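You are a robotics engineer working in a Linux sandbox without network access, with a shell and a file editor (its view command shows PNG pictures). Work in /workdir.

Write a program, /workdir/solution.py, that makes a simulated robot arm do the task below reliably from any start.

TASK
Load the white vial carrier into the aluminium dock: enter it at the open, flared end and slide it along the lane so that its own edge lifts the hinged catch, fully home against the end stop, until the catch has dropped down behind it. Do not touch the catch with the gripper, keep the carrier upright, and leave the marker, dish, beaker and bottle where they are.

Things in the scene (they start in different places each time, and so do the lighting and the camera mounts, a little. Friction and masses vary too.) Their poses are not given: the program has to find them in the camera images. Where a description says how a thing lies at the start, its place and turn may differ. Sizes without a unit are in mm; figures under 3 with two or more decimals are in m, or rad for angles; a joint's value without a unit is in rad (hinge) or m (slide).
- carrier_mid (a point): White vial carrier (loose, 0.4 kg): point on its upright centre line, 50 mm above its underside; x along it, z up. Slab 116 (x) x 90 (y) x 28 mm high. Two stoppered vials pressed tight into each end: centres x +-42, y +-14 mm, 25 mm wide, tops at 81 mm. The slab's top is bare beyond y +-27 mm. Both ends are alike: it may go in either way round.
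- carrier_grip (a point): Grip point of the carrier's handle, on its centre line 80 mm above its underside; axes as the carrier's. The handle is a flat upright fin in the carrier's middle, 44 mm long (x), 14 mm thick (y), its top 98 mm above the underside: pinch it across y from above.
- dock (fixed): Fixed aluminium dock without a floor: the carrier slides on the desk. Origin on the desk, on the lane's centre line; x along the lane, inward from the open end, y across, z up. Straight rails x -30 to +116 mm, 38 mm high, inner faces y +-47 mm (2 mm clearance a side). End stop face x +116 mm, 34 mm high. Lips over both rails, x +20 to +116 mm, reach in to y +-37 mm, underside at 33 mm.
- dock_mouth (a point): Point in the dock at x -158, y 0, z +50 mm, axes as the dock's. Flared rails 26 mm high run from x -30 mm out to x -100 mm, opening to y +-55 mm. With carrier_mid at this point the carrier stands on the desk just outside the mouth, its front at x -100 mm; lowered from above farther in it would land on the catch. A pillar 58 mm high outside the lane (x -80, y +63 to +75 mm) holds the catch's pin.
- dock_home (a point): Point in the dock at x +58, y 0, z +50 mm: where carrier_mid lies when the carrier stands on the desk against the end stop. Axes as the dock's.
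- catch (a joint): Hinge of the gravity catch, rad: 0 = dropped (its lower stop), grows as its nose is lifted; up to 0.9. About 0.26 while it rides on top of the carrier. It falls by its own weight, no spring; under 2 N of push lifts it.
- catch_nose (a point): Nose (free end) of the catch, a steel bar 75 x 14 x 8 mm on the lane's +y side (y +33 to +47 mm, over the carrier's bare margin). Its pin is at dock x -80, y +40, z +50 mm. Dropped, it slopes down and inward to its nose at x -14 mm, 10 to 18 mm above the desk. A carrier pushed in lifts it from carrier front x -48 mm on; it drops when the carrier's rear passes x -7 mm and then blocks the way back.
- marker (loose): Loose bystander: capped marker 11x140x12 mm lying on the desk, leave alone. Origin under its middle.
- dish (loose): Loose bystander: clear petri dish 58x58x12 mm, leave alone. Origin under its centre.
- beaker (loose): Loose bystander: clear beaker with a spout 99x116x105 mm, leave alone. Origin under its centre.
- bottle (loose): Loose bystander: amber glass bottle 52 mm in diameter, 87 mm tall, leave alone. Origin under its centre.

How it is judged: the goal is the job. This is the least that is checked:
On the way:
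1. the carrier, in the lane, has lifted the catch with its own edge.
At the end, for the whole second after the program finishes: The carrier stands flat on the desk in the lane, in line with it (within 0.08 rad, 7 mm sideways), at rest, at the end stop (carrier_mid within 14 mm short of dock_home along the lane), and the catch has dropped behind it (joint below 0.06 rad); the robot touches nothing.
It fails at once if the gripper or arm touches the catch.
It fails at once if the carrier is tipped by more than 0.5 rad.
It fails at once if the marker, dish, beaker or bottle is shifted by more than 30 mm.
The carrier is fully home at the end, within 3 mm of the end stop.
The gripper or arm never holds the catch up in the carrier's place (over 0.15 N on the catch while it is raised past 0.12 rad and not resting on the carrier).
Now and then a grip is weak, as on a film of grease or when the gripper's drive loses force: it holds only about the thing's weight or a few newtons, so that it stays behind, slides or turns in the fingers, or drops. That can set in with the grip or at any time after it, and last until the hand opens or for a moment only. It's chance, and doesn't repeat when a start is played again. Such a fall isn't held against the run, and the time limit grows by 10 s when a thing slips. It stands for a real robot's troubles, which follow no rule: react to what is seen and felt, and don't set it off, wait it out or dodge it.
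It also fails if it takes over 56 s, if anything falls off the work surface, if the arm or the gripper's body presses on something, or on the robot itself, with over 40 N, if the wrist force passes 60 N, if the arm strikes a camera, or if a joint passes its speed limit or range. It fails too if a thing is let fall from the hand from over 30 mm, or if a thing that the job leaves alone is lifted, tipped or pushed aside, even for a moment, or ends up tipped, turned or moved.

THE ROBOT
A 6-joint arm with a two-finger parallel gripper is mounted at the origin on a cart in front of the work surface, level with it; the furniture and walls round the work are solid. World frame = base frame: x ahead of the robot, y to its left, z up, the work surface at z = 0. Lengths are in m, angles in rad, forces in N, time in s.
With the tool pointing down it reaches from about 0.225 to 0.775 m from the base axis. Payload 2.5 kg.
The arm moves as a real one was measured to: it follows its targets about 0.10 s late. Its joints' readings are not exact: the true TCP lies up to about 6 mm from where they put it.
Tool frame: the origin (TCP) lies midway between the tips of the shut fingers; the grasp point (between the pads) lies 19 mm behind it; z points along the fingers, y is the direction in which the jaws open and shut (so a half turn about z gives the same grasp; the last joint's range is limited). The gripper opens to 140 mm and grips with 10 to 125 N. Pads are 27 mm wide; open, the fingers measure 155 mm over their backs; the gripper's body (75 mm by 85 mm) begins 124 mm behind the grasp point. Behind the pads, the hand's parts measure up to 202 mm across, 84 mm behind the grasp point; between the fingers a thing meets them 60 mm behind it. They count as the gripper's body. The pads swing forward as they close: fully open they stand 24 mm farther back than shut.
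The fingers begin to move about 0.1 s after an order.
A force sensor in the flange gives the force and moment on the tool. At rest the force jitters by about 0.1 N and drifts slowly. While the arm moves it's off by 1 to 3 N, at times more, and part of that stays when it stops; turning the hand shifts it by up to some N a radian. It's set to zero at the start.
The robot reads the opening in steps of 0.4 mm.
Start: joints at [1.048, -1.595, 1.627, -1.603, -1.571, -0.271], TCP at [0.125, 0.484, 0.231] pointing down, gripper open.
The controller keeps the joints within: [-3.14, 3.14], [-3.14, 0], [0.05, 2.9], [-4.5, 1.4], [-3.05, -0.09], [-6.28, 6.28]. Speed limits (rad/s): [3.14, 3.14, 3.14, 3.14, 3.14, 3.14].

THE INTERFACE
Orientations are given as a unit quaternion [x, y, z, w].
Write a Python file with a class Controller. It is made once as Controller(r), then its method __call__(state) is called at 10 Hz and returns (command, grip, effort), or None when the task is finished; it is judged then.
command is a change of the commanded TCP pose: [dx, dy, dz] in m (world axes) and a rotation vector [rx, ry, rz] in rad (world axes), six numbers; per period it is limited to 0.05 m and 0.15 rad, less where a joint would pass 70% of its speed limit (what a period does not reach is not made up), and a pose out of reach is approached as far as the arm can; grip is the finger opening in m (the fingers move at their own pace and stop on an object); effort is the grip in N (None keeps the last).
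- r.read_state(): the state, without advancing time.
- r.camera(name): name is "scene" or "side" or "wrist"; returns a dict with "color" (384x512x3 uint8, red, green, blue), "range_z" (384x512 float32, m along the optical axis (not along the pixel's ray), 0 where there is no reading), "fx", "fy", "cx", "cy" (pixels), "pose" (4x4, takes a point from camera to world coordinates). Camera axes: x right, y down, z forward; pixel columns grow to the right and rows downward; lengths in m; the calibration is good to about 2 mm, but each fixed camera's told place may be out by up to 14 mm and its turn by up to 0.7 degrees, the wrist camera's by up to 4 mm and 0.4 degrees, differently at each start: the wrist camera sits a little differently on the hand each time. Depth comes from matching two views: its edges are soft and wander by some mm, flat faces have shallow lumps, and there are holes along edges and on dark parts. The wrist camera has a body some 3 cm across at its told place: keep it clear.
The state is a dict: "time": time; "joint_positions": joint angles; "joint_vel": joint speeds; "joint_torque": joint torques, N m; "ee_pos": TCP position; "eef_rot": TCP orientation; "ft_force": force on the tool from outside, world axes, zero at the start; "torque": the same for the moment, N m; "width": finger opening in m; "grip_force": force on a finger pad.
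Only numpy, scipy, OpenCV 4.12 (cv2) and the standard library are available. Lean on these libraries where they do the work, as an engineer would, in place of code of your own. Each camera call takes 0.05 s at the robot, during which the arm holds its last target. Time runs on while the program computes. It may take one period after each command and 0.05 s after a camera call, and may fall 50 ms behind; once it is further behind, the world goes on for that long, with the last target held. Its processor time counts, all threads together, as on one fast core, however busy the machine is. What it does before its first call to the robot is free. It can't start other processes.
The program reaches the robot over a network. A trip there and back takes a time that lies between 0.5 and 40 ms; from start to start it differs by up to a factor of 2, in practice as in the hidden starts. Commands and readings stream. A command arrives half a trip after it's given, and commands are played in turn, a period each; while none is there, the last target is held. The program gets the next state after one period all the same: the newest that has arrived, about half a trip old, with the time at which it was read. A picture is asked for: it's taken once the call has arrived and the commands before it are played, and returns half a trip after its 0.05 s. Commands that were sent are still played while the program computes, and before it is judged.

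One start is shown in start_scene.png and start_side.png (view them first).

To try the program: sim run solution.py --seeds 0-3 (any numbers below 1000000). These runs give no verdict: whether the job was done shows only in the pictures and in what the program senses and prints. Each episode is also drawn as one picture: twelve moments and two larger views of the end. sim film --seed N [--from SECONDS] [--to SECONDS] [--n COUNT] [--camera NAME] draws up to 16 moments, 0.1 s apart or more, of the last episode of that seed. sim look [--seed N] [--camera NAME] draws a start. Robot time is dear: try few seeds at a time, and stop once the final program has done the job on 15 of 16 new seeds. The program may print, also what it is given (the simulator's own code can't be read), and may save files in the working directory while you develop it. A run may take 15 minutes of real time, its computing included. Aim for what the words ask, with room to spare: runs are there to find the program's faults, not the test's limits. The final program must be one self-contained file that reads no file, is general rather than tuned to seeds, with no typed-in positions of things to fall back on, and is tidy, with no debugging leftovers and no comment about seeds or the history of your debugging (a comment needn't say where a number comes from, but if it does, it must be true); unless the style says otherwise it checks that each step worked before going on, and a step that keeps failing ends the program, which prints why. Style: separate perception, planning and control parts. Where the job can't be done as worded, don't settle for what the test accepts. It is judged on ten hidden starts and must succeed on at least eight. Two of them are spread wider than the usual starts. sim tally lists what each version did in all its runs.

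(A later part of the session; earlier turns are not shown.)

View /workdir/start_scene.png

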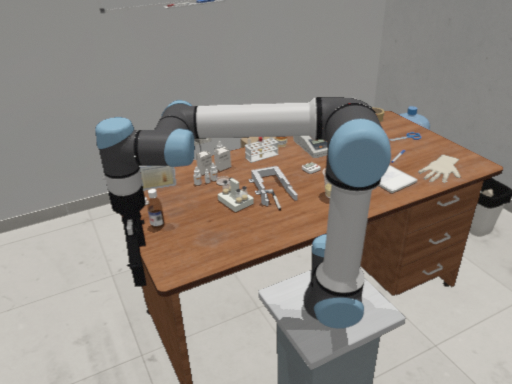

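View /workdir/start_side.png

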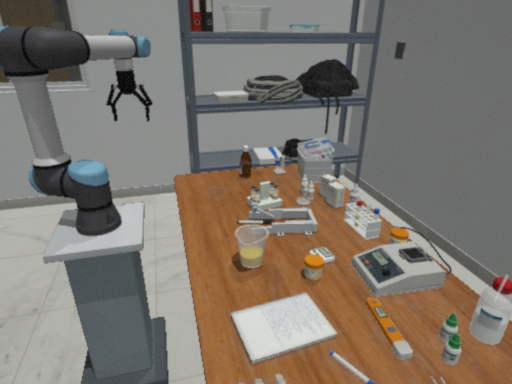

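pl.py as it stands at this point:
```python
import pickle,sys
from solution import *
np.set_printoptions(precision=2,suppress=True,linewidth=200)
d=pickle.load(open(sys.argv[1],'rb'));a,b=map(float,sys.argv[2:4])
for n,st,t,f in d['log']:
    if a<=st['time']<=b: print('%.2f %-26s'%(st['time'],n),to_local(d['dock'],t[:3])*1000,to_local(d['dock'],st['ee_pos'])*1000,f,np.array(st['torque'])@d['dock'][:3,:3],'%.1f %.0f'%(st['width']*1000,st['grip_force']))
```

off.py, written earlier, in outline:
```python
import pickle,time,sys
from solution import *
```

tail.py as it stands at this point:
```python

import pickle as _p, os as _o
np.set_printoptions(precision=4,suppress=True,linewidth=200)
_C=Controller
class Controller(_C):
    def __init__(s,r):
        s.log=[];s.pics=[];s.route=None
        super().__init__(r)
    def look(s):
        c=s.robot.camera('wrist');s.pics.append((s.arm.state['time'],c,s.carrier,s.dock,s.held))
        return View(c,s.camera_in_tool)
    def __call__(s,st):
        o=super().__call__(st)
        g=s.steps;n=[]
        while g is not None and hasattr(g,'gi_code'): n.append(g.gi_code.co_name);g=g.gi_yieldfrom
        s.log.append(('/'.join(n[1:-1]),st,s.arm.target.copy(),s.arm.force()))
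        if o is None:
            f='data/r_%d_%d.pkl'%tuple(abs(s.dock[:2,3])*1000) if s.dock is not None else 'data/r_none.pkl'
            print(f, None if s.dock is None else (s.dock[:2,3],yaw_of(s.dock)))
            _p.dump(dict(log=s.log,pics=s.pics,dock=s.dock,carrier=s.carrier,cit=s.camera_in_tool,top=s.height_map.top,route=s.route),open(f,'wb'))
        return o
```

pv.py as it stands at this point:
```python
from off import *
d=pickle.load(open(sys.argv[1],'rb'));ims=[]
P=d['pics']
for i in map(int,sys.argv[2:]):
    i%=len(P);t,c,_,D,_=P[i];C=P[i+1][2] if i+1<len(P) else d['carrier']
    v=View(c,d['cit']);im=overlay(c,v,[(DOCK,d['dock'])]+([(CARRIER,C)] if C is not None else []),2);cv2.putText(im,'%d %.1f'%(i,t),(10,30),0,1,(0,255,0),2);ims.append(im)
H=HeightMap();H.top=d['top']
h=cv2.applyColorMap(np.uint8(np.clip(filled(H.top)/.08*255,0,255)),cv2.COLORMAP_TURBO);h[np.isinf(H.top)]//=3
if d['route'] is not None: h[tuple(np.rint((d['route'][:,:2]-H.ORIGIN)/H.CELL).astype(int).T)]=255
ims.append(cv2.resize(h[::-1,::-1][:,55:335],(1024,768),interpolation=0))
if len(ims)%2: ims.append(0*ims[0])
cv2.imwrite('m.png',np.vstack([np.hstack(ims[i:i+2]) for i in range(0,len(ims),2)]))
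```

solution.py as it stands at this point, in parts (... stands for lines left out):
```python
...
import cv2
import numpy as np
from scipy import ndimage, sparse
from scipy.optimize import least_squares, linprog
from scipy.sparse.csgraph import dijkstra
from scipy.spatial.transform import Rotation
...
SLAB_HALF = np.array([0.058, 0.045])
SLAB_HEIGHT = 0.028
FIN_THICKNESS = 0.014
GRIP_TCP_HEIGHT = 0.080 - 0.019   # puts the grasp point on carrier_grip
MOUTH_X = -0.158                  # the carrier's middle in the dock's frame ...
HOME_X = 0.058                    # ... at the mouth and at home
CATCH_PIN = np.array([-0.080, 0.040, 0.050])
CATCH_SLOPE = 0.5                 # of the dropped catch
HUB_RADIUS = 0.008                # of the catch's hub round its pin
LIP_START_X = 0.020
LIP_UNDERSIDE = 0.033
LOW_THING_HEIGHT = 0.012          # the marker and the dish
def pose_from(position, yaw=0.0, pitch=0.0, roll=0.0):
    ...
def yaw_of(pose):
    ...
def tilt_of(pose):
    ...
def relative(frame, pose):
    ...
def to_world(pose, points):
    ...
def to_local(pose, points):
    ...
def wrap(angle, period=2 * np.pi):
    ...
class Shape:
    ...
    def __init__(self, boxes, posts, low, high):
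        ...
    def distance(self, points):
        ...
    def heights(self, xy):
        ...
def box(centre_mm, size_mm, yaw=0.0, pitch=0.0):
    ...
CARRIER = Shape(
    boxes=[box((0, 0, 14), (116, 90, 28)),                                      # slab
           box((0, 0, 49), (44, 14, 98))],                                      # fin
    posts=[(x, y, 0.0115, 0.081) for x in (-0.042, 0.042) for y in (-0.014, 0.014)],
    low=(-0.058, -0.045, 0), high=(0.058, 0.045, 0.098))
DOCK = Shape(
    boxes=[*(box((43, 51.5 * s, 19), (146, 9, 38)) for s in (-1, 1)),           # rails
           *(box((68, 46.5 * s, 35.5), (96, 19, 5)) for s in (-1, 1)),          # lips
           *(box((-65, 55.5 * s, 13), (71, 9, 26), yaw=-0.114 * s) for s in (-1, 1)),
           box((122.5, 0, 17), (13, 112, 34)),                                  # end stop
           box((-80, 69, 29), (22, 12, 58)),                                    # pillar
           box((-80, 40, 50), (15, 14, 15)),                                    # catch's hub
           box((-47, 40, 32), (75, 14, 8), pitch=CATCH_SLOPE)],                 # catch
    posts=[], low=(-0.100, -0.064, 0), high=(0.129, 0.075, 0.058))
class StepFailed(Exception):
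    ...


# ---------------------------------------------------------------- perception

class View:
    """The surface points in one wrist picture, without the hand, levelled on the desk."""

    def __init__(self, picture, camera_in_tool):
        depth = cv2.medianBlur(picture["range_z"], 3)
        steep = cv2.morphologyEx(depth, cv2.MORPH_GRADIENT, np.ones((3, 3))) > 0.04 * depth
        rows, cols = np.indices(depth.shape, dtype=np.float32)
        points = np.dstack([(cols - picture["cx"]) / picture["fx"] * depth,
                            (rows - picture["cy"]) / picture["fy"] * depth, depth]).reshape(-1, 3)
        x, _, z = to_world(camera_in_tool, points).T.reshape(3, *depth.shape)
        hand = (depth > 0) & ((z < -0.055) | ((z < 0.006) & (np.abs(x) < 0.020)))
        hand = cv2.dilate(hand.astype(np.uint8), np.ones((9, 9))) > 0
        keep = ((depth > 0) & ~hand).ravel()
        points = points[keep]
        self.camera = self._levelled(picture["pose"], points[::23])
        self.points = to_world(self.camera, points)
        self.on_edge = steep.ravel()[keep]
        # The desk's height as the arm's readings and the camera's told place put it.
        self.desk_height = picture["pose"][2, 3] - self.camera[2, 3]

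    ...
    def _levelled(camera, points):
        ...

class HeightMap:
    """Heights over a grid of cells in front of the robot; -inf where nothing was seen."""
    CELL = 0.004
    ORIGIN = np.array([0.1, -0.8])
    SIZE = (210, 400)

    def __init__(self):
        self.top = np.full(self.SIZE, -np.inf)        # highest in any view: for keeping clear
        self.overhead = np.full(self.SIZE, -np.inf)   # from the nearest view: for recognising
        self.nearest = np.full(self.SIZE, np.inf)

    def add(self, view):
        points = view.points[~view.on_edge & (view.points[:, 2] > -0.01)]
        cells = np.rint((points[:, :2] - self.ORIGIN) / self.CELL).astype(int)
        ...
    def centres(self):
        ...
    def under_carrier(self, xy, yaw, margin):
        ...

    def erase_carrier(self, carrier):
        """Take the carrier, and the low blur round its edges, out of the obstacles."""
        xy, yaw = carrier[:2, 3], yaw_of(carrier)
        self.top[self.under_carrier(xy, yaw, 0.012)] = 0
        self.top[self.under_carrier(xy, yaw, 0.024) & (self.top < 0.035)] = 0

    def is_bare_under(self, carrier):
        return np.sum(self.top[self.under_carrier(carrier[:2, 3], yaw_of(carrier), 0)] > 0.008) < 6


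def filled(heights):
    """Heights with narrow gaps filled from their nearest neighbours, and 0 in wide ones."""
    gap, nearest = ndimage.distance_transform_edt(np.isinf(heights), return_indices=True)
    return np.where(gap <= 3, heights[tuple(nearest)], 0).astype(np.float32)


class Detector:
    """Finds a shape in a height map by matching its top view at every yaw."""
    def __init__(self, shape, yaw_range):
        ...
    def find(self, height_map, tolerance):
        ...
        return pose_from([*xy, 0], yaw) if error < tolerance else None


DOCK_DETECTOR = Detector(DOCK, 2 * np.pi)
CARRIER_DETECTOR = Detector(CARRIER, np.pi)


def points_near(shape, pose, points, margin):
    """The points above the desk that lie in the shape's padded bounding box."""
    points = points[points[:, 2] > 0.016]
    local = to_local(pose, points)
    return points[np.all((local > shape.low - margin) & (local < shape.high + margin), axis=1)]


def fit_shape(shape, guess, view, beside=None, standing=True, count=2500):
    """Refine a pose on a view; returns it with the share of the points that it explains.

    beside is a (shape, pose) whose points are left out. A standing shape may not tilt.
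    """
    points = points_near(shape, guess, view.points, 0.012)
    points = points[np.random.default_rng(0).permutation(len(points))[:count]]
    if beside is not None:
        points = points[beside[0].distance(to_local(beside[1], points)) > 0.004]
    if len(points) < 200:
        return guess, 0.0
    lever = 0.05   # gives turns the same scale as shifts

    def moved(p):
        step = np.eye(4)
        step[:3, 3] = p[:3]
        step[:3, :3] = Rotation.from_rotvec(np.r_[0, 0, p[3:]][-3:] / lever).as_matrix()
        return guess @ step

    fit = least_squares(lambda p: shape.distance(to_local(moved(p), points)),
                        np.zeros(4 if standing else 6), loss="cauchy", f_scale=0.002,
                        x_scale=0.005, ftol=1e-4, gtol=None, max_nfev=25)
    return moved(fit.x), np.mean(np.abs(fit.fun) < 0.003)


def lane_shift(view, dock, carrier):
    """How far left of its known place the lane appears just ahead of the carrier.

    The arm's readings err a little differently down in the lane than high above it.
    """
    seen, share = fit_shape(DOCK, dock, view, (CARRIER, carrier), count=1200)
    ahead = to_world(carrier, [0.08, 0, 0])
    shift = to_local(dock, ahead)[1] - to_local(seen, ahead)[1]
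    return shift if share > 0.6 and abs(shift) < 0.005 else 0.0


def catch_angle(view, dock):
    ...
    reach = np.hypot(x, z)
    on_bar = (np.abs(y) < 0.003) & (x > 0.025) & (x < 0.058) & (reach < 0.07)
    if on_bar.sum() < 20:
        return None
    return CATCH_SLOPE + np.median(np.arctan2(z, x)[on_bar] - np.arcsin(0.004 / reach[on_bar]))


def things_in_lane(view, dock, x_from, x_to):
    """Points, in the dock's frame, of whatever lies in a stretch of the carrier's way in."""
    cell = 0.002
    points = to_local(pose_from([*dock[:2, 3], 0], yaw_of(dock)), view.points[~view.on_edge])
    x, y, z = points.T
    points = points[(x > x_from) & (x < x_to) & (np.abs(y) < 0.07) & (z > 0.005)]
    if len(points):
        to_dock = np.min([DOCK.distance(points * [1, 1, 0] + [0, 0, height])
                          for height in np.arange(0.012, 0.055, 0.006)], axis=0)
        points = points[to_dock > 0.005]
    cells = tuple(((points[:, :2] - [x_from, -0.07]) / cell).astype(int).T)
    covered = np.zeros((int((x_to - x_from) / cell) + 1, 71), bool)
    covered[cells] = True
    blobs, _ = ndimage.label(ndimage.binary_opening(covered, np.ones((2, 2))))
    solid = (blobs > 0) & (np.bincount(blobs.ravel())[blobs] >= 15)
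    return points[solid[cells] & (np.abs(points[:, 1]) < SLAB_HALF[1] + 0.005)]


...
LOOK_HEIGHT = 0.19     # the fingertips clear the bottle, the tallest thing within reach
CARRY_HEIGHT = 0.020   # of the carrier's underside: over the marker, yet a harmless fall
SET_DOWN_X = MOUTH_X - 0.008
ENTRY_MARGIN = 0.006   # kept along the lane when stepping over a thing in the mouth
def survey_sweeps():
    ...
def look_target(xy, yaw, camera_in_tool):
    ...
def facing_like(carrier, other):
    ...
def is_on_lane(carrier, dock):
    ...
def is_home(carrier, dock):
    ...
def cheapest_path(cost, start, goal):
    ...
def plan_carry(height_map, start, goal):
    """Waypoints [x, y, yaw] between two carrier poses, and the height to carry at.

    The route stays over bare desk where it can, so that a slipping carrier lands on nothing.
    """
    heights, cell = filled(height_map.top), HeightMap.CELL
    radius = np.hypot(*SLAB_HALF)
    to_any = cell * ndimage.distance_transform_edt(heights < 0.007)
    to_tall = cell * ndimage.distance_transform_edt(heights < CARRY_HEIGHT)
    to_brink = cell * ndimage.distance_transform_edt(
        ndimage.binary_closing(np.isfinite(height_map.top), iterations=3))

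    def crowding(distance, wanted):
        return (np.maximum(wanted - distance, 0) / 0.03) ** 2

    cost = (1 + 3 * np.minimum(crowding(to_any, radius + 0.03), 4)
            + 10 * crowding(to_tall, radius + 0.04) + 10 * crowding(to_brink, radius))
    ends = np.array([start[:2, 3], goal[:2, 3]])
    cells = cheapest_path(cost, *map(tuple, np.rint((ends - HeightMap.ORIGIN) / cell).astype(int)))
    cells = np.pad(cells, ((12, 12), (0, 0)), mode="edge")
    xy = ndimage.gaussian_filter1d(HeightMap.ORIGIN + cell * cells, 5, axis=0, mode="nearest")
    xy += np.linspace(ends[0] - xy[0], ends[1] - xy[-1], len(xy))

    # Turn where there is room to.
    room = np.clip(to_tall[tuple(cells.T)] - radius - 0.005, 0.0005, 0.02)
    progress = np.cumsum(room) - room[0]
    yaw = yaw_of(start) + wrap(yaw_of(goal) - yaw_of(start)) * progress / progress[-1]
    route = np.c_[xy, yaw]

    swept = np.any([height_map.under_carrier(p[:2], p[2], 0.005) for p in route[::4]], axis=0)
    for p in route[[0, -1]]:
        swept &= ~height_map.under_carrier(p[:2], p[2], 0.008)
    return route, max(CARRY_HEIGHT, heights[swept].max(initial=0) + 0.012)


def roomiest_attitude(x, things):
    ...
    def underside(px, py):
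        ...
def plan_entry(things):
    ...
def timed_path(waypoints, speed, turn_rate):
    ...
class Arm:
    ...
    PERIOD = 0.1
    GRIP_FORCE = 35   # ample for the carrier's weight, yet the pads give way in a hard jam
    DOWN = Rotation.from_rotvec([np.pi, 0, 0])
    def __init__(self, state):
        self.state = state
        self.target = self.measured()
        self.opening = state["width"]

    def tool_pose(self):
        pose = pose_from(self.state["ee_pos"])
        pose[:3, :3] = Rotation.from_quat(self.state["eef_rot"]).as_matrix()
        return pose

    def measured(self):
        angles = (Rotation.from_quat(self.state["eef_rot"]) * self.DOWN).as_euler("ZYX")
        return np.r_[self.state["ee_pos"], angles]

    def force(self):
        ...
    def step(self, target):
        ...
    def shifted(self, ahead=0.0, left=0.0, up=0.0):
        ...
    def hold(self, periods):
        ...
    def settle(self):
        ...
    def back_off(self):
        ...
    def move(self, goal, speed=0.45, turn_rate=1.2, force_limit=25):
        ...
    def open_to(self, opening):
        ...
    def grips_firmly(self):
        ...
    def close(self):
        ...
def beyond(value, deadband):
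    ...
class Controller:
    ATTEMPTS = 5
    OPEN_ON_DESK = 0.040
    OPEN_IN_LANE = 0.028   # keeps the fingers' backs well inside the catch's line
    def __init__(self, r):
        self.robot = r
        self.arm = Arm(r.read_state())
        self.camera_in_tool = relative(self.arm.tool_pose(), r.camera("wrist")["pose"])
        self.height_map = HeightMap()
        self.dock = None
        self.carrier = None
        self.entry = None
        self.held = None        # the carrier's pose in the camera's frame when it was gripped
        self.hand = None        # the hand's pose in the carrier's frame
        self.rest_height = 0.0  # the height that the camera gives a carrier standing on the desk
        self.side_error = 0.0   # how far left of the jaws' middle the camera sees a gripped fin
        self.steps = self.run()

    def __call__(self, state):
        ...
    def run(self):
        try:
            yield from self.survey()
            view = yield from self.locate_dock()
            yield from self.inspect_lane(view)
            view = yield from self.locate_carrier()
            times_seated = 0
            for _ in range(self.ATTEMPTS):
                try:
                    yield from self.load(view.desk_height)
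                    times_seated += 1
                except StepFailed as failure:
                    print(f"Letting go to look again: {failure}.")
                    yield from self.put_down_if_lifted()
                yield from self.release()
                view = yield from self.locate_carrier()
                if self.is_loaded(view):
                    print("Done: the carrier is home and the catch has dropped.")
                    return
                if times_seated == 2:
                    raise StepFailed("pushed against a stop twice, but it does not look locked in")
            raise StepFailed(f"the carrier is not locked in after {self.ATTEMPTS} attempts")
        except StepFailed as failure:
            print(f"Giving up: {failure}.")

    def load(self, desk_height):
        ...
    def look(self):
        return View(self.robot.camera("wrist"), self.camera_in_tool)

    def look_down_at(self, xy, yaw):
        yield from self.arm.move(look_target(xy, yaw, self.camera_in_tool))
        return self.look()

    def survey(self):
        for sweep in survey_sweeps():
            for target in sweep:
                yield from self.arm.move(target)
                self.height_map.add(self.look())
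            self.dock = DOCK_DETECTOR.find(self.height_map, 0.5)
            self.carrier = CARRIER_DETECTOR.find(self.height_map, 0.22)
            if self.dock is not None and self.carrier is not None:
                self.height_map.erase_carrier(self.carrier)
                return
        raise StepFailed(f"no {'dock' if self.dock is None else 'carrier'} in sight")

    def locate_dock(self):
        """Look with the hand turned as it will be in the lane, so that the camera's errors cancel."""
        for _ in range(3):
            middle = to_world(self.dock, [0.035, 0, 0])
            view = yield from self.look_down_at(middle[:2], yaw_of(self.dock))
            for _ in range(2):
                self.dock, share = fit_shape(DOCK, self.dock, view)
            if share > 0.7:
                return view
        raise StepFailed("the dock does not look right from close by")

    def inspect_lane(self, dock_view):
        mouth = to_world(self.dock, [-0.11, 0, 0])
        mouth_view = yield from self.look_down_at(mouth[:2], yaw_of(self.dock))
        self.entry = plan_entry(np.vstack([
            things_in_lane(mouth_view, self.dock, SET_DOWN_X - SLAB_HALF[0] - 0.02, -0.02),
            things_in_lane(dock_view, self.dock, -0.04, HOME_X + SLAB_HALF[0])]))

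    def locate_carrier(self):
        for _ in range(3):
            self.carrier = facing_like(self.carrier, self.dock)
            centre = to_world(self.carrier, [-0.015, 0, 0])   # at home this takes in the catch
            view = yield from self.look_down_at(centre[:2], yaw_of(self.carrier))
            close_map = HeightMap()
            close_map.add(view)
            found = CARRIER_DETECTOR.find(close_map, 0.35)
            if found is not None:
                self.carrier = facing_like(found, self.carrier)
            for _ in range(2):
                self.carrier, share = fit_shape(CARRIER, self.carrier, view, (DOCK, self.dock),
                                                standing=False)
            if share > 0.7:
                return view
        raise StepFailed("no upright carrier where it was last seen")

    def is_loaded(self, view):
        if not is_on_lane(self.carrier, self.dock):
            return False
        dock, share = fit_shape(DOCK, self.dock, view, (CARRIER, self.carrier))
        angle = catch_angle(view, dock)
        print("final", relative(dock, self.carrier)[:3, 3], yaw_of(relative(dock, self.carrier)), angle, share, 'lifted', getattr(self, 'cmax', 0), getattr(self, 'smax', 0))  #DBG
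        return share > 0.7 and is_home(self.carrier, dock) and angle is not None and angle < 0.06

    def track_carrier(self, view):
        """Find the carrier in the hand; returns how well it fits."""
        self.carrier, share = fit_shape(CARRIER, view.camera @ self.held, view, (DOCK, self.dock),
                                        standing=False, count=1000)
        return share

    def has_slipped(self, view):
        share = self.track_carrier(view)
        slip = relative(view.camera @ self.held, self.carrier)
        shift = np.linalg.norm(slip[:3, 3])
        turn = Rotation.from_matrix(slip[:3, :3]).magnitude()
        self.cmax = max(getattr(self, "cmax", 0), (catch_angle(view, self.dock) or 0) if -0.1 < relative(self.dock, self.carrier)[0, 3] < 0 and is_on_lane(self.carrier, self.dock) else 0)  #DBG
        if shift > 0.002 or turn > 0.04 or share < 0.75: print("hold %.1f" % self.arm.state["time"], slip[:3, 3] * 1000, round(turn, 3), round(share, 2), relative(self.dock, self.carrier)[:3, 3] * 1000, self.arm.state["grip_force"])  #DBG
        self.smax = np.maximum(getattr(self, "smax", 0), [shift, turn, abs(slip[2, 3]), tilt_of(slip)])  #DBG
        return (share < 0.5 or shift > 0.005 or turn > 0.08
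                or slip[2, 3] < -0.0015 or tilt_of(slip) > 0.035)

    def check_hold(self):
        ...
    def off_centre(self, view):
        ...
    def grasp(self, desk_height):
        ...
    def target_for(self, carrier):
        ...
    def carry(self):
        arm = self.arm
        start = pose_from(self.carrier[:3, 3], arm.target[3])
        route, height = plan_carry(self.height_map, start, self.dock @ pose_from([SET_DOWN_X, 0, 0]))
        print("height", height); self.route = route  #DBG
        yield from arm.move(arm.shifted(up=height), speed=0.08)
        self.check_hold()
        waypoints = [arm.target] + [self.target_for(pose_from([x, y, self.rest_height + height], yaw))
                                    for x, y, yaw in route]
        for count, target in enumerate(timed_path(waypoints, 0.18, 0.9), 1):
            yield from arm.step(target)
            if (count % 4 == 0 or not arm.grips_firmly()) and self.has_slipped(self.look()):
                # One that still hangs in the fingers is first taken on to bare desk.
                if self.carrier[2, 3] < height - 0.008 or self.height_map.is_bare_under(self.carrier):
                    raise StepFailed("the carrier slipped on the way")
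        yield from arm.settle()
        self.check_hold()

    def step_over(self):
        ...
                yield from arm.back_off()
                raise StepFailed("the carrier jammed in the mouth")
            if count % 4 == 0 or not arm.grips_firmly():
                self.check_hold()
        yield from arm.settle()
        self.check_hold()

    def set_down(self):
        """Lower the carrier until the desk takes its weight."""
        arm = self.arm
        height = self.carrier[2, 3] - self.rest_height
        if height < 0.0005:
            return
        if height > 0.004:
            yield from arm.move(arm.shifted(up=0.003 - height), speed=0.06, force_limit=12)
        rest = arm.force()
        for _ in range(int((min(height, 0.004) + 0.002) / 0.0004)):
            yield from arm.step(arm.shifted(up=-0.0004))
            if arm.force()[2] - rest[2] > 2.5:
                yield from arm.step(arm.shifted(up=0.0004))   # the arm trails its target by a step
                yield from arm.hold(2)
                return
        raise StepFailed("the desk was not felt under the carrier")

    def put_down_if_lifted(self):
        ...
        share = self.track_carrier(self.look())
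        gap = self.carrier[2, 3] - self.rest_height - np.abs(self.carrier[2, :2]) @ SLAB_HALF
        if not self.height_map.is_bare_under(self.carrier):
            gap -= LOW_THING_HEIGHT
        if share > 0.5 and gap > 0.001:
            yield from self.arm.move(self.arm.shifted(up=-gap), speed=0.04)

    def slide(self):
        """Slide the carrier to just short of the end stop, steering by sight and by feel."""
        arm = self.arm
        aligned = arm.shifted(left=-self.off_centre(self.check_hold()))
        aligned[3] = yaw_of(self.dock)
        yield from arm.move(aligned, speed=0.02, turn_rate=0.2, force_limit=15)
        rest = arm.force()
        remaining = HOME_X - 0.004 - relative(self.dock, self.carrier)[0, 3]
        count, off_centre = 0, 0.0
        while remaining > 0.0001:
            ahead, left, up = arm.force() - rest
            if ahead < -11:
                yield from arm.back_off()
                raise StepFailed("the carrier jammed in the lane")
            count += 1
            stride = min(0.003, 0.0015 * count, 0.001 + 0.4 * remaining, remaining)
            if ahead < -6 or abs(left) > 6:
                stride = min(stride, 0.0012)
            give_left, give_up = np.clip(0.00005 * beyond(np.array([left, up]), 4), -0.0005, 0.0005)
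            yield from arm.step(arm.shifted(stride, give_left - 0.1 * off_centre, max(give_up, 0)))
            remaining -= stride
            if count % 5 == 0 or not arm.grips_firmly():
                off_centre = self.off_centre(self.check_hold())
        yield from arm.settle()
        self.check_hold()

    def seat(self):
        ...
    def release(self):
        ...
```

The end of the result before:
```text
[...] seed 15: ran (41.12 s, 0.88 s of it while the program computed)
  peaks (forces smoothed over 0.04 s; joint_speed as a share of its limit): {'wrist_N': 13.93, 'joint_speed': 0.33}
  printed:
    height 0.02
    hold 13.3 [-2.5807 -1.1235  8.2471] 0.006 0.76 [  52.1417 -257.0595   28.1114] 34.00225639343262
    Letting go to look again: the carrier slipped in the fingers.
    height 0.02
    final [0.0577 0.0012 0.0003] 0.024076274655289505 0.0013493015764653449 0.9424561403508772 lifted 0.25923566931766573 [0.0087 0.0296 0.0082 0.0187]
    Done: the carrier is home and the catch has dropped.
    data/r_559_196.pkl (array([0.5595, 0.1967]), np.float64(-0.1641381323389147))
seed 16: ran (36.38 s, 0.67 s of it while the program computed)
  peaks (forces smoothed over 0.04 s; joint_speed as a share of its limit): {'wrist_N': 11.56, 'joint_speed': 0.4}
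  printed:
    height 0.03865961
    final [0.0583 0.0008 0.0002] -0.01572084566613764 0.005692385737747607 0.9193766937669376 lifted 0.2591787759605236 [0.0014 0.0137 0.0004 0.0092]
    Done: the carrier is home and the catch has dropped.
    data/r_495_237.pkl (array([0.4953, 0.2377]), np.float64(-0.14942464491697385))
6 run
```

```bash
cd /workdir; python3 pl.py data/r_559_196.pkl 11.6 15.2 | cut -c1-160; python3 pv.py data/r_495_237.pkl 4; mv m.png m2.png; python3 pv.py data/r_559_196.pkl 6 7 8; python3 -c "
import cv2,numpy as np
cv2.imwrite('m.png',cv2.resize(np.vstack([cv2.imread('m.png'),cv2.imread('m2.png')]),None,fx=.75,fy=.75,interpolation=3))"
```

View /workdir/m.png

```text
11.68 load/grasp/move/settle/hold [  55.51 -259.88   56.04] [  55.44 -259.88   58.68] [ 2.88 -3.38  0.43] [ 0.12  0.01 -0.12] 40.1 0
11.78 load/grasp/move/settle/hold [  55.51 -259.88   56.04] [  55.39 -259.86   56.43] [ 3.11 -3.    0.37] [ 0.12  0.02 -0.12] 40.1 0
11.88 load/grasp/close/hold      [  55.51 -259.88   56.04] [  55.45 -259.87   56.04] [ 3.01 -3.2   0.83] [ 0.12  0.02 -0.11] 40.1 0
11.98 load/grasp/close/hold      [  55.51 -259.88   56.04] [  55.49 -259.88   56.04] [ 2.73 -3.17  0.74] [ 0.13  0.02 -0.13] 40.1 0
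12.08 load/grasp/close/hold      [  55.51 -259.88   56.04] [  55.5  -259.88   56.05] [ 2.8  -2.67  1.12] [ 0.1   0.05 -0.13] 23.8 1
12.18 load/grasp/close/hold      [  55.51 -259.88   56.04] [  55.66 -259.9    56.22] [ 2.92 -3.19  3.52] [ 0.2   0.04 -0.11] 12.9 35
12.28 load/carry/move            [  55.51 -259.88   57.15] [  55.64 -259.89   56.21] [ 2.85 -3.29  2.43] [ 0.15 -0.03 -0.12] 12.9 35
12.58 load/carry/move            [  55.51 -259.88   60.49] [  55.57 -259.89   56.24] [ 3.56 -3.13 -1.  ] [ 0.12 -0.2  -0.14] 12.9 35
12.68 load/carry/move            [  55.51 -259.88   66.04] [  55.1  -259.8    56.86] [ 2.62 -3.37 -4.49] [ 0.14  0.06 -0.15] 12.9 35
12.78 load/carry/move            [  55.51 -259.88   71.6 ] [  55.14 -259.81   59.91] [ 2.75 -2.97 -2.86] [ 0.01  0.1  -0.12] 12.9 34
12.88 load/carry/move            [  55.51 -259.88   74.93] [  55.27 -259.87   65.04] [ 2.65 -3.62 -2.81] [ 0.07  0.06 -0.13] 12.5 34
12.98 load/carry/move            [  55.51 -259.88   76.04] [  55.36 -259.89   70.37] [ 2.73 -3.59 -2.21] [ 0.03  0.08 -0.13] 12.5 34
13.08 load/carry/move/settle/hold [  55.51 -259.88   76.04] [  55.42 -259.9    74.01] [ 2.92 -3.54 -1.68] [ 0.04  0.08 -0.13] 12.1 34
13.18 load/carry/move/settle/hold [  55.51 -259.88   76.04] [  55.41 -259.89   75.56] [ 2.92 -3.45 -1.93] [ 0.07  0.05 -0.13] 12.1 34
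13.28 put_down_if_lifted/settle/hold [  55.51 -259.88   76.04] [  55.42 -259.9    75.84] [ 3.26 -3.53 -2.28] [ 0.06 -0.08 -0.13] 12.1 34
13.46 put_down_if_lifted/move    [  55.51 -259.88   75.39] [  55.41 -259.88   75.88] [ 3.46 -3.49 -2.38] [ 0.05 -0.12 -0.13] 12.1 34
13.64 put_down_if_lifted/move    [  55.51 -259.88   73.44] [  55.42 -259.9    75.84] [ 1.89 -3.76  0.63] [ 0.12  0.36 -0.14] 12.1 34
13.74 put_down_if_lifted/move    [  55.51 -259.88   70.18] [  55.61 -259.96   75.53] [ 2.18 -4.09  3.8 ] [-0.    0.33 -0.12] 12.1 35
13.84 put_down_if_lifted/move    [  55.51 -259.88   66.27] [  55.8  -260.03   73.93] [ 2.4  -4.24  4.49] [-0.08  0.12 -0.12] 12.1 36
13.94 put_down_if_lifted/move    [  55.51 -259.88   62.37] [  55.84 -260.06   70.96] [ 2.23 -3.63  4.93] [-0.11  0.11 -0.12] 12.1 39
14.04 put_down_if_lifted/move    [  55.51 -259.88   58.46] [  55.85 -260.06   67.25] [ 2.28 -3.74  5.48] [-0.13  0.1  -0.15] 12.1 43
14.14 put_down_if_lifted/move    [  55.51 -259.88   54.55] [  55.88 -260.08   63.4 ] [ 2.75 -4.08  5.48] [-0.16  0.14 -0.13] 12.1 47
14.24 put_down_if_lifted/move    [  55.51 -259.88   51.3 ] [  55.92 -260.12   59.55] [ 2.76 -4.71  7.19] [-0.2   0.13 -0.13] 12.1 52
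14.34 put_down_if_lifted/move    [  55.51 -259.88   49.34] [  55.95 -260.13   55.75] [ 3.12 -4.49  7.19] [-0.22  0.14 -0.13] 12.5 58
14.44 put_down_if_lifted/move    [  55.51 -259.88   48.69] [  55.98 -260.16   52.55] [ 2.57 -4.08  8.34] [-0.26  0.14 -0.12] 12.5 64
14.54 put_down_if_lifted/move/settle/hold [  55.51 -259.88   48.69] [  56.   -260.18   50.46] [ 2.51 -4.71  9.01] [-0.27  0.16 -0.11] 12.5 68
14.64 release/open_to/hold       [  55.51 -259.88   48.69] [  56.01 -260.18   49.56] [ 2.94 -4.7   6.75] [-0.29  0.03 -0.11] 12.5 57
14.74 release/open_to/hold       [  55.51 -259.88   48.69] [  55.98 -260.17   49.31] [ 2.95 -4.63  6.62] [-0.27  0.02 -0.12] 12.9 54
14.84 release/move               [  55.51 -259.88   51.61] [  55.55 -259.93   48.81] [ 2.75 -3.    0.85] [ 0.1   0.03 -0.12] 26.8 0
14.94 release/move               [  55.51 -259.88   60.38] [  55.4  -259.86   48.96] [ 2.96 -3.28  0.4 ] [ 0.12  0.02 -0.11] 28.0 0
15.04 release/move               [  55.51 -259.88   74.99] [  55.3  -259.85   51.77] [ 2.98 -3.06 -0.7 ] [ 0.12  0.04 -0.11] 28.0 0
15.14 release/move               [  55.51 -259.88   92.53] [  55.28 -259.85   59.73] [ 3.01 -2.54 -0.9 ] [ 0.11  0.05 -0.14] 28.0 0
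```

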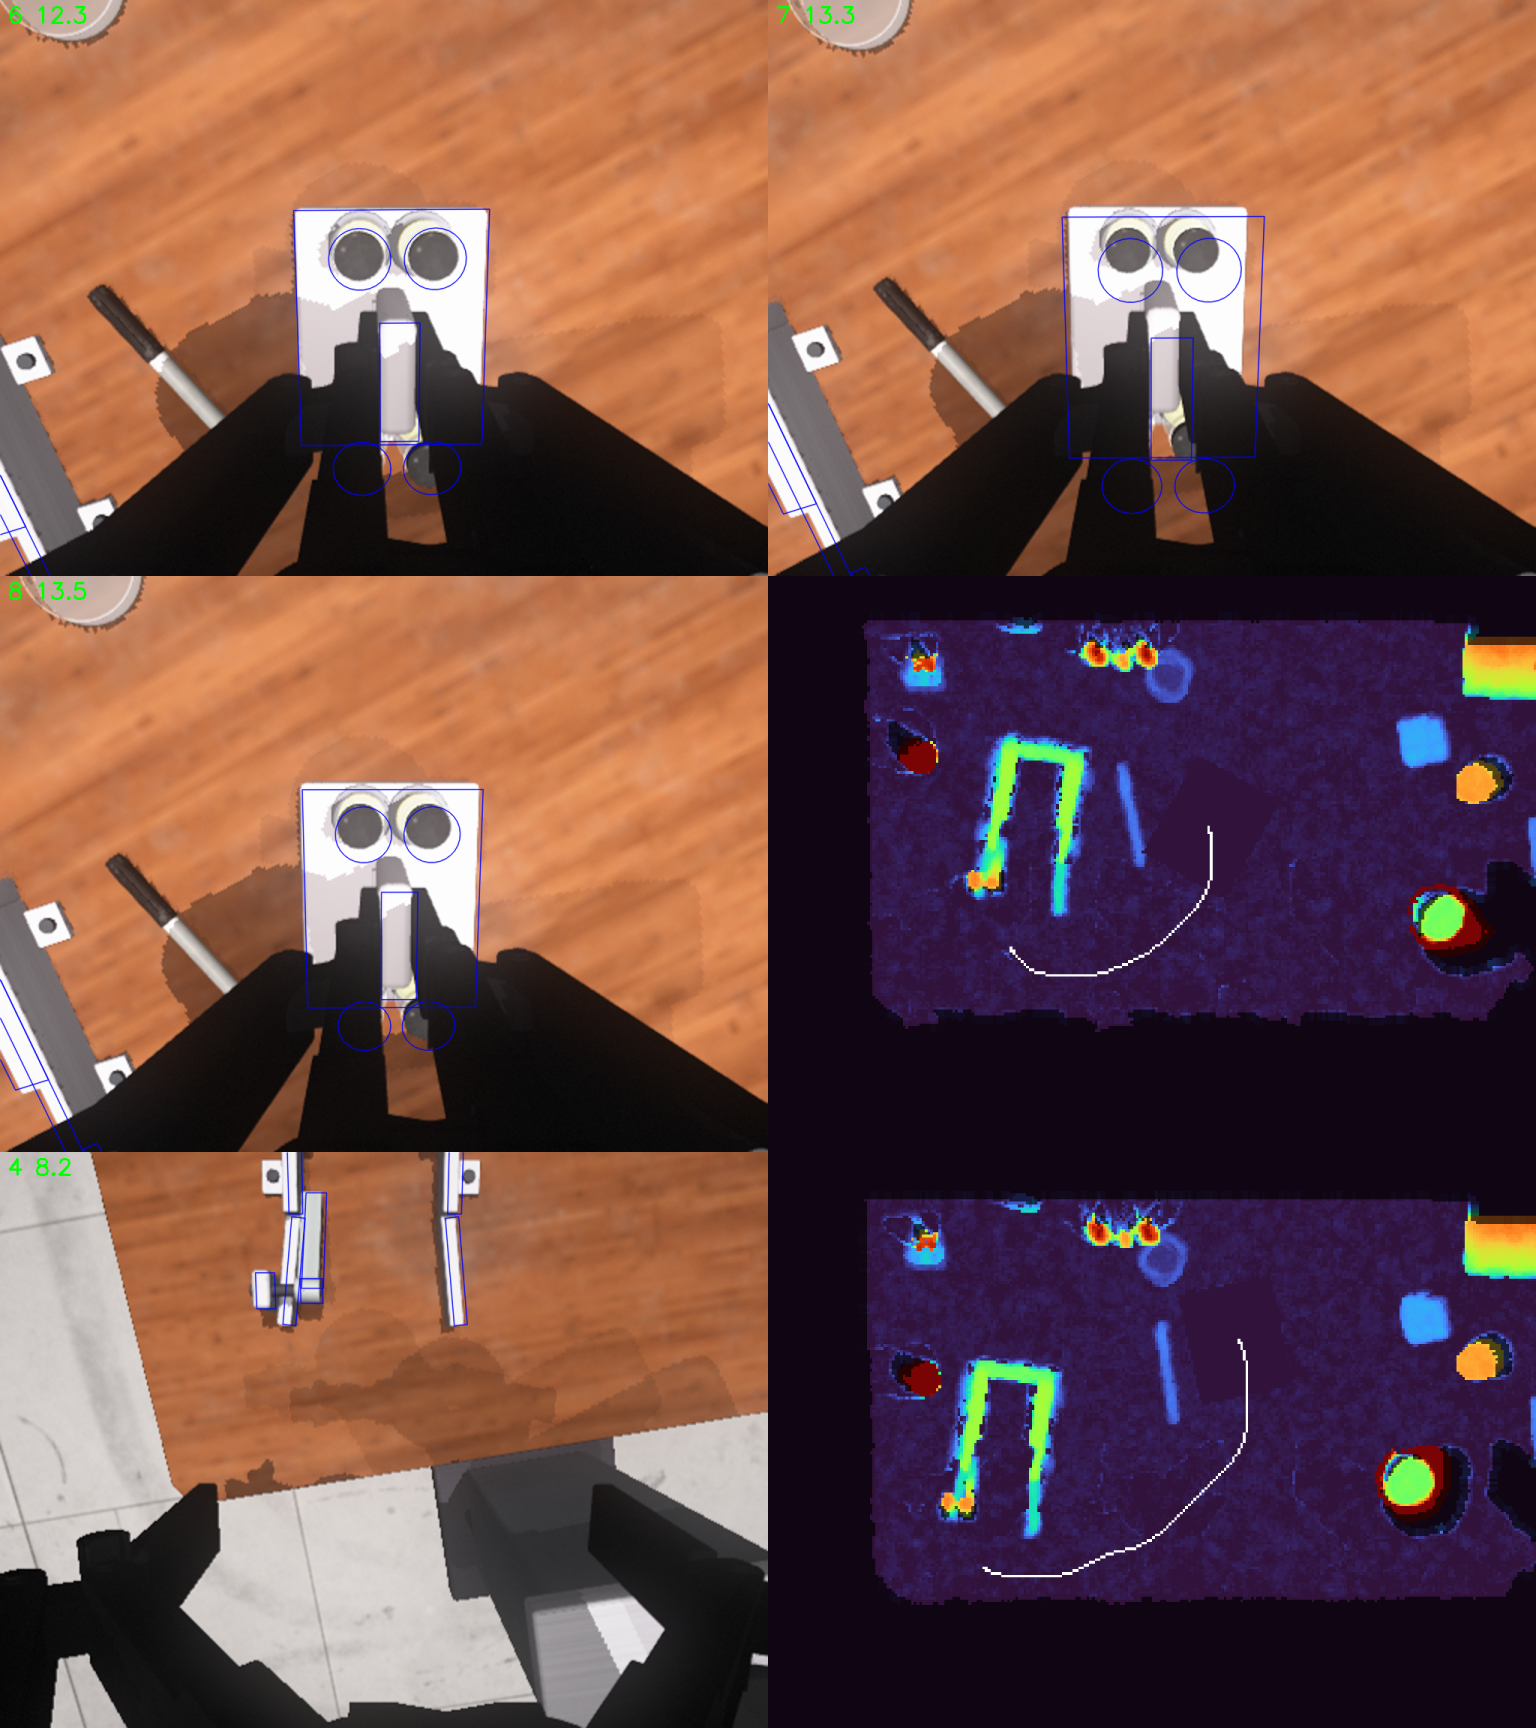

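```bash
cd /workdir; head -8 ed.py > ed2.py; cat >> ed2.py <<'E'
between("def points_near(","def fit_shape",'''def points_near(shape, pose, points, margin):
    """The points clear of the desk that lie in or under the shape's padded bounding box."""
    points = points[points[:, 2] > 0.016]
    local = to_local(pose, points)
    return points[np.all(local[:, :2] > shape.low[:2] - margin, axis=1)
                  & np.all(local < shape.high + margin, axis=1)]


''')
rep('''    """How far left of its known place the lane appears just ahead of the carrier.

    The arm's readings err a little differently down in the lane than high above it.
    """''','''    """How far left of its known place the lane appears just ahead of the carrier."""''')
rep('''def lane_shift(''','''def fit_held_carrier(view, expected, dock):
    """Fit the carrier where the hand should hold it, or on the desk below if that fits better."""
    def fit_from(guess):
        return fit_shape(CARRIER, guess, view, (DOCK, dock), standing=False, count=1000)

    held = fit_from(expected)
    if held[1] > 0.88:
        return held
    dropped = fit_from(pose_from([*expected[:2, 3], 0], yaw_of(expected)))
    return max(held, dropped, key=lambda fit: fit[1])


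def hand_yaw_error(dock, dock_view, mouth_view):
    """The hand's true yaw less its reading. It makes the dock, fitted in the first view,
    seem to move sideways when the camera moves along the lane to the second."""
    seen, share = fit_shape(DOCK, dock, mouth_view)
    in_both = [-0.05, 0, 0]
    sideways = to_local(dock, to_world(seen, in_both))[1]
    travel = (mouth_view.camera[:3, 3] - dock_view.camera[:3, 3]) @ dock[:3, 0]
    return np.clip(sideways / travel, -0.06, 0.06) if share > 0.6 else 0.0


def lane_shift(''')
rep('''    def __init__(self, picture, camera_in_tool):
''','''    def __init__(self, picture, camera_in_tool, yaw_error):
        self.picture = picture
''')
rep('''        self.camera = self._levelled(picture["pose"], points[::23])''','''        tool = picture["pose"] @ np.linalg.inv(camera_in_tool) @ pose_from(0, -yaw_error)
        self.camera = self._levelled(tool @ camera_in_tool, points[::23])''')
rep('''    def __init__(self):
        self.top''','''    def __init__(self, views):
        self.top''')
rep('''        self.nearest = np.full(self.SIZE, np.inf)

    def add(''','''        self.nearest = np.full(self.SIZE, np.inf)
        for view in views:
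            self._add(view)

    def _add(''')
rep('''            close_map = HeightMap()
            close_map.add(view)
            found = CARRIER_DETECTOR.find(close_map,''','''            found = CARRIER_DETECTOR.find(HeightMap([view]),''')
rep("self.height_map = HeightMap()","self.height_map = None")
rep('''        self.state = state
        self.target = self.measured()
        self.opening = state["width"]
''','''        self.state = state
        self.yaw_error = 0.0
        self.target = self.measured()
        self.opening = state["width"]

    def correct_yaw(self, error):
        self.yaw_error += error
        self.target[3] += error
''')
rep('''self.state["ee_pos"], angles]''','''self.state["ee_pos"], angles + [self.yaw_error, 0, 0]]''')
rep('''"wrist"), self.camera_in_tool)''','''"wrist"), self.camera_in_tool, self.arm.yaw_error)''')
rep('''            yield from self.survey()
            view = yield from self.locate_dock()
            yield from self.inspect_lane(view)
''','''            yield from self.map_scene()
''')
between("    def survey(self):","    def locate_dock",'''    def map_scene(self):
        """Find the dock, the carrier and the obstacles, and plan the way into the dock."""
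        views = yield from self.survey()
        dock_view = yield from self.locate_dock()
        mouth = to_world(self.dock, [-0.11, 0, 0])
        mouth_view = yield from self.look_down_at(mouth[:2], yaw_of(self.dock))

        self.arm.correct_yaw(hand_yaw_error(self.dock, dock_view, mouth_view))
        print("yaw error", self.arm.yaw_error)  #DBG
        views = [View(view.picture, self.camera_in_tool, self.arm.yaw_error)
                 for view in (dock_view, mouth_view, *views)]
        dock_view, mouth_view = views[:2]
        self.dock, _ = fit_shape(DOCK, self.dock, dock_view)
        self.height_map = HeightMap(views)
        self.height_map.erase_carrier(self.carrier)
        self.entry = plan_entry(np.vstack([
            things_in_lane(mouth_view, self.dock, SET_DOWN_X - SLAB_HALF[0] - 0.02, -0.02),
            things_in_lane(dock_view, self.dock, -0.04, HOME_X + SLAB_HALF[0])]))

    def survey(self):
        views = []
        for sweep in survey_sweeps():
            for target in sweep:
                yield from self.arm.move(target)
                views.append(self.look())
            height_map = HeightMap(views)
            self.dock = DOCK_DETECTOR.find(height_map, 0.5)
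            self.carrier = CARRIER_DETECTOR.find(height_map, 0.22)
            if self.dock is not None and self.carrier is not None:
                return views
        raise StepFailed(f"no {'dock' if self.dock is None else 'carrier'} in sight")

''')
rep('''        self.entry = plan_entry(np.vstack([
            things_in_lane(mouth_view, self.dock, SET_DOWN_X - SLAB_HALF[0] - 0.02, -0.02),
            things_in_lane(dock_view, self.dock, -0.04, HOME_X + SLAB_HALF[0])]))
''','''        self.entry = plan_entry(np.vstack([
            things_in_lane(mouth_view, self.dock, self.carrier, SET_DOWN_X - 0.078, -0.02),
            things_in_lane(dock_view, self.dock, self.carrier, -0.04, HOME_X + SLAB_HALF[0])]))
''')
rep("def things_in_lane(view, dock, x_from","def things_in_lane(view, dock, carrier, x_from")
rep('''    points = to_local(pose_from([*dock[:2, 3], 0], yaw_of(dock)), view.points[~view.on_edge])
''','''    points = view.points[~view.on_edge]
    points = points[np.any(np.abs(to_local(carrier, points)[:, :2]) > SLAB_HALF + 0.015, axis=1)]
    points = to_local(pose_from([*dock[:2, 3], 0], yaw_of(dock)), points)
''')
between("    def inspect_lane","    def locate_carrier","")
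rep('''            + 10 * crowding(to_tall, radius + 0.04) + 10 * crowding(to_brink, radius))''','''            + 10 * crowding(to_tall, radius + 0.04)
            + 10 * crowding(to_brink, radius) + 300 * crowding(to_brink, 0.03))''')
between("    def track_carrier","        slip = relative(",'''    def has_slipped(self, view):
        expected = view.camera @ self.held
        self.carrier, share = fit_held_carrier(view, expected, self.dock)
''')
rep("slip = relative(view.camera @ self.held,","slip = relative(expected,")
between("    def set_down(self):","    def slide(",'''    def lower_until_borne(self, gap):
        """Lower the carrier by about a gap; returns whether something took its weight."""
        arm = self.arm
        if gap < 0.0005:
            return True
        if gap > 0.004:
            yield from arm.move(arm.shifted(up=0.003 - gap), speed=0.04, force_limit=8)
        rest = arm.force()
        for _ in range(int((min(gap, 0.004) + 0.002) / 0.0004)):
            yield from arm.step(arm.shifted(up=-0.0004))
            if arm.force()[2] - rest[2] > 2.5:
                yield from arm.step(arm.shifted(up=0.0004))   # the arm trails its target by a step
                yield from arm.hold(2)
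                return True
        return False

    def set_down(self):
        if not (yield from self.lower_until_borne(self.carrier[2, 3] - self.rest_height)):
            raise StepFailed("the desk was not felt under the carrier")

    def put_down_if_lifted(self):
        """Before letting go, lower a carrier that still hangs in the fingers onto what is below."""
        yield from self.arm.settle()
        if self.held is None:
            return
        view = self.look()
        self.carrier, share = fit_held_carrier(view, view.camera @ self.held, self.dock)
        gap = self.carrier[2, 3] - self.rest_height - np.abs(self.carrier[2, :2]) @ SLAB_HALF
        if share > 0.7:
            with suppress(StepFailed):   # meeting support early is as good
                yield from self.lower_until_borne(gap - self.height_map.support_under(self.carrier))

''')
rep("import cv2\n","from contextlib import suppress\n\nimport cv2\n")
between("    def is_bare_under","\n\ndef filled",'''    def support_under(self, carrier):
        """The height of what the carrier would come to rest on, stray cells apart."""
        under = np.sort(self.top[self.under_carrier(carrier[:2, 3], yaw_of(carrier), 0)])
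        height = under[:-5].max(initial=0)
        return height if height > 0.008 else 0.0
''')
rep('''                if self.carrier[2, 3] < height - 0.008 or self.height_map.is_bare_under(self.carrier):
''','''                support = self.height_map.support_under(self.carrier)
                if support == 0 or self.carrier[2, 3] < support + 0.004:
''')
open('solution.py','w').write(s)
E
python3 ed2.py; sed -i 's/View(c,s.camera_in_tool)/View(c,s.camera_in_tool,s.arm.yaw_error)/; s/cit=s.camera_in_tool/e=s.arm.yaw_error,cit=s.camera_in_tool/' tail.py; sed -i "s/View(c,d\['cit'\])/View(c,d['cit'],d.get('e',0))/; s/HeightMap()/HeightMap([])/" pv.py
python3 - <<'E'
from off import *
for f in('578_88','623_94','553_188','495_237'):
    d=pickle.load(open(f'data/r_{f}.pkl','rb'));P=d['pics'];c=d['cit']
    e=hand_yaw_error(d['dock'],View(P[3][1],c,0),View(P[4][1],c,0));D,_=fit_shape(DOCK,d['dock'],View(P[3][1],c,e));o=[]
    for a in P[7:-1]:
        v=View(a[1],c,e);C,q=fit_held_carrier(v,v.camera@a[4],D)
        if abs(relative(D,C)[1,3])<.008:o.append([relative(D,C)[0,3]*1000,lane_shift(v,D,C)*1000,q*100])
    print(e,yaw_of(D)-yaw_of(d['dock']));print(np.round(o,1)[::2].T)
d=pickle.load(open('data/r_559_196.pkl','rb'))
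for a in d['pics'][7:9]:
    v=View(a[1],d['cit'],0);C,q=fit_held_carrier(v,v.camera@a[4],d['dock']);print(C[2],q)
E
```

```text
Traceback (most recent call last):
  File "/workdir/ed2.py", line 117, in <module>
    rep('''        self.entry = plan_entry(np.vstack([
    ~~~^^^^^^^^^^^^^^^^^^^^^^^^^^^^^^^^^^^^^^^^^^^^^^^
  File "/workdir/ed2.py", line 4, in rep
    assert s.count(a)==1,a
           ^^^^^^^^^^^^^
AssertionError:         self.entry = plan_entry(np.vstack([
            things_in_lane(mouth_view, self.dock, SET_DOWN_X - SLAB_HALF[0] - 0.02, -0.02),
            things_in_lane(dock_view, self.dock, -0.04, HOME_X + SLAB_HALF[0])]))

Traceback (most recent call last):
  File "<stdin>", line 4, in <module>
NameError: name 'hand_yaw_error' is not defined
```

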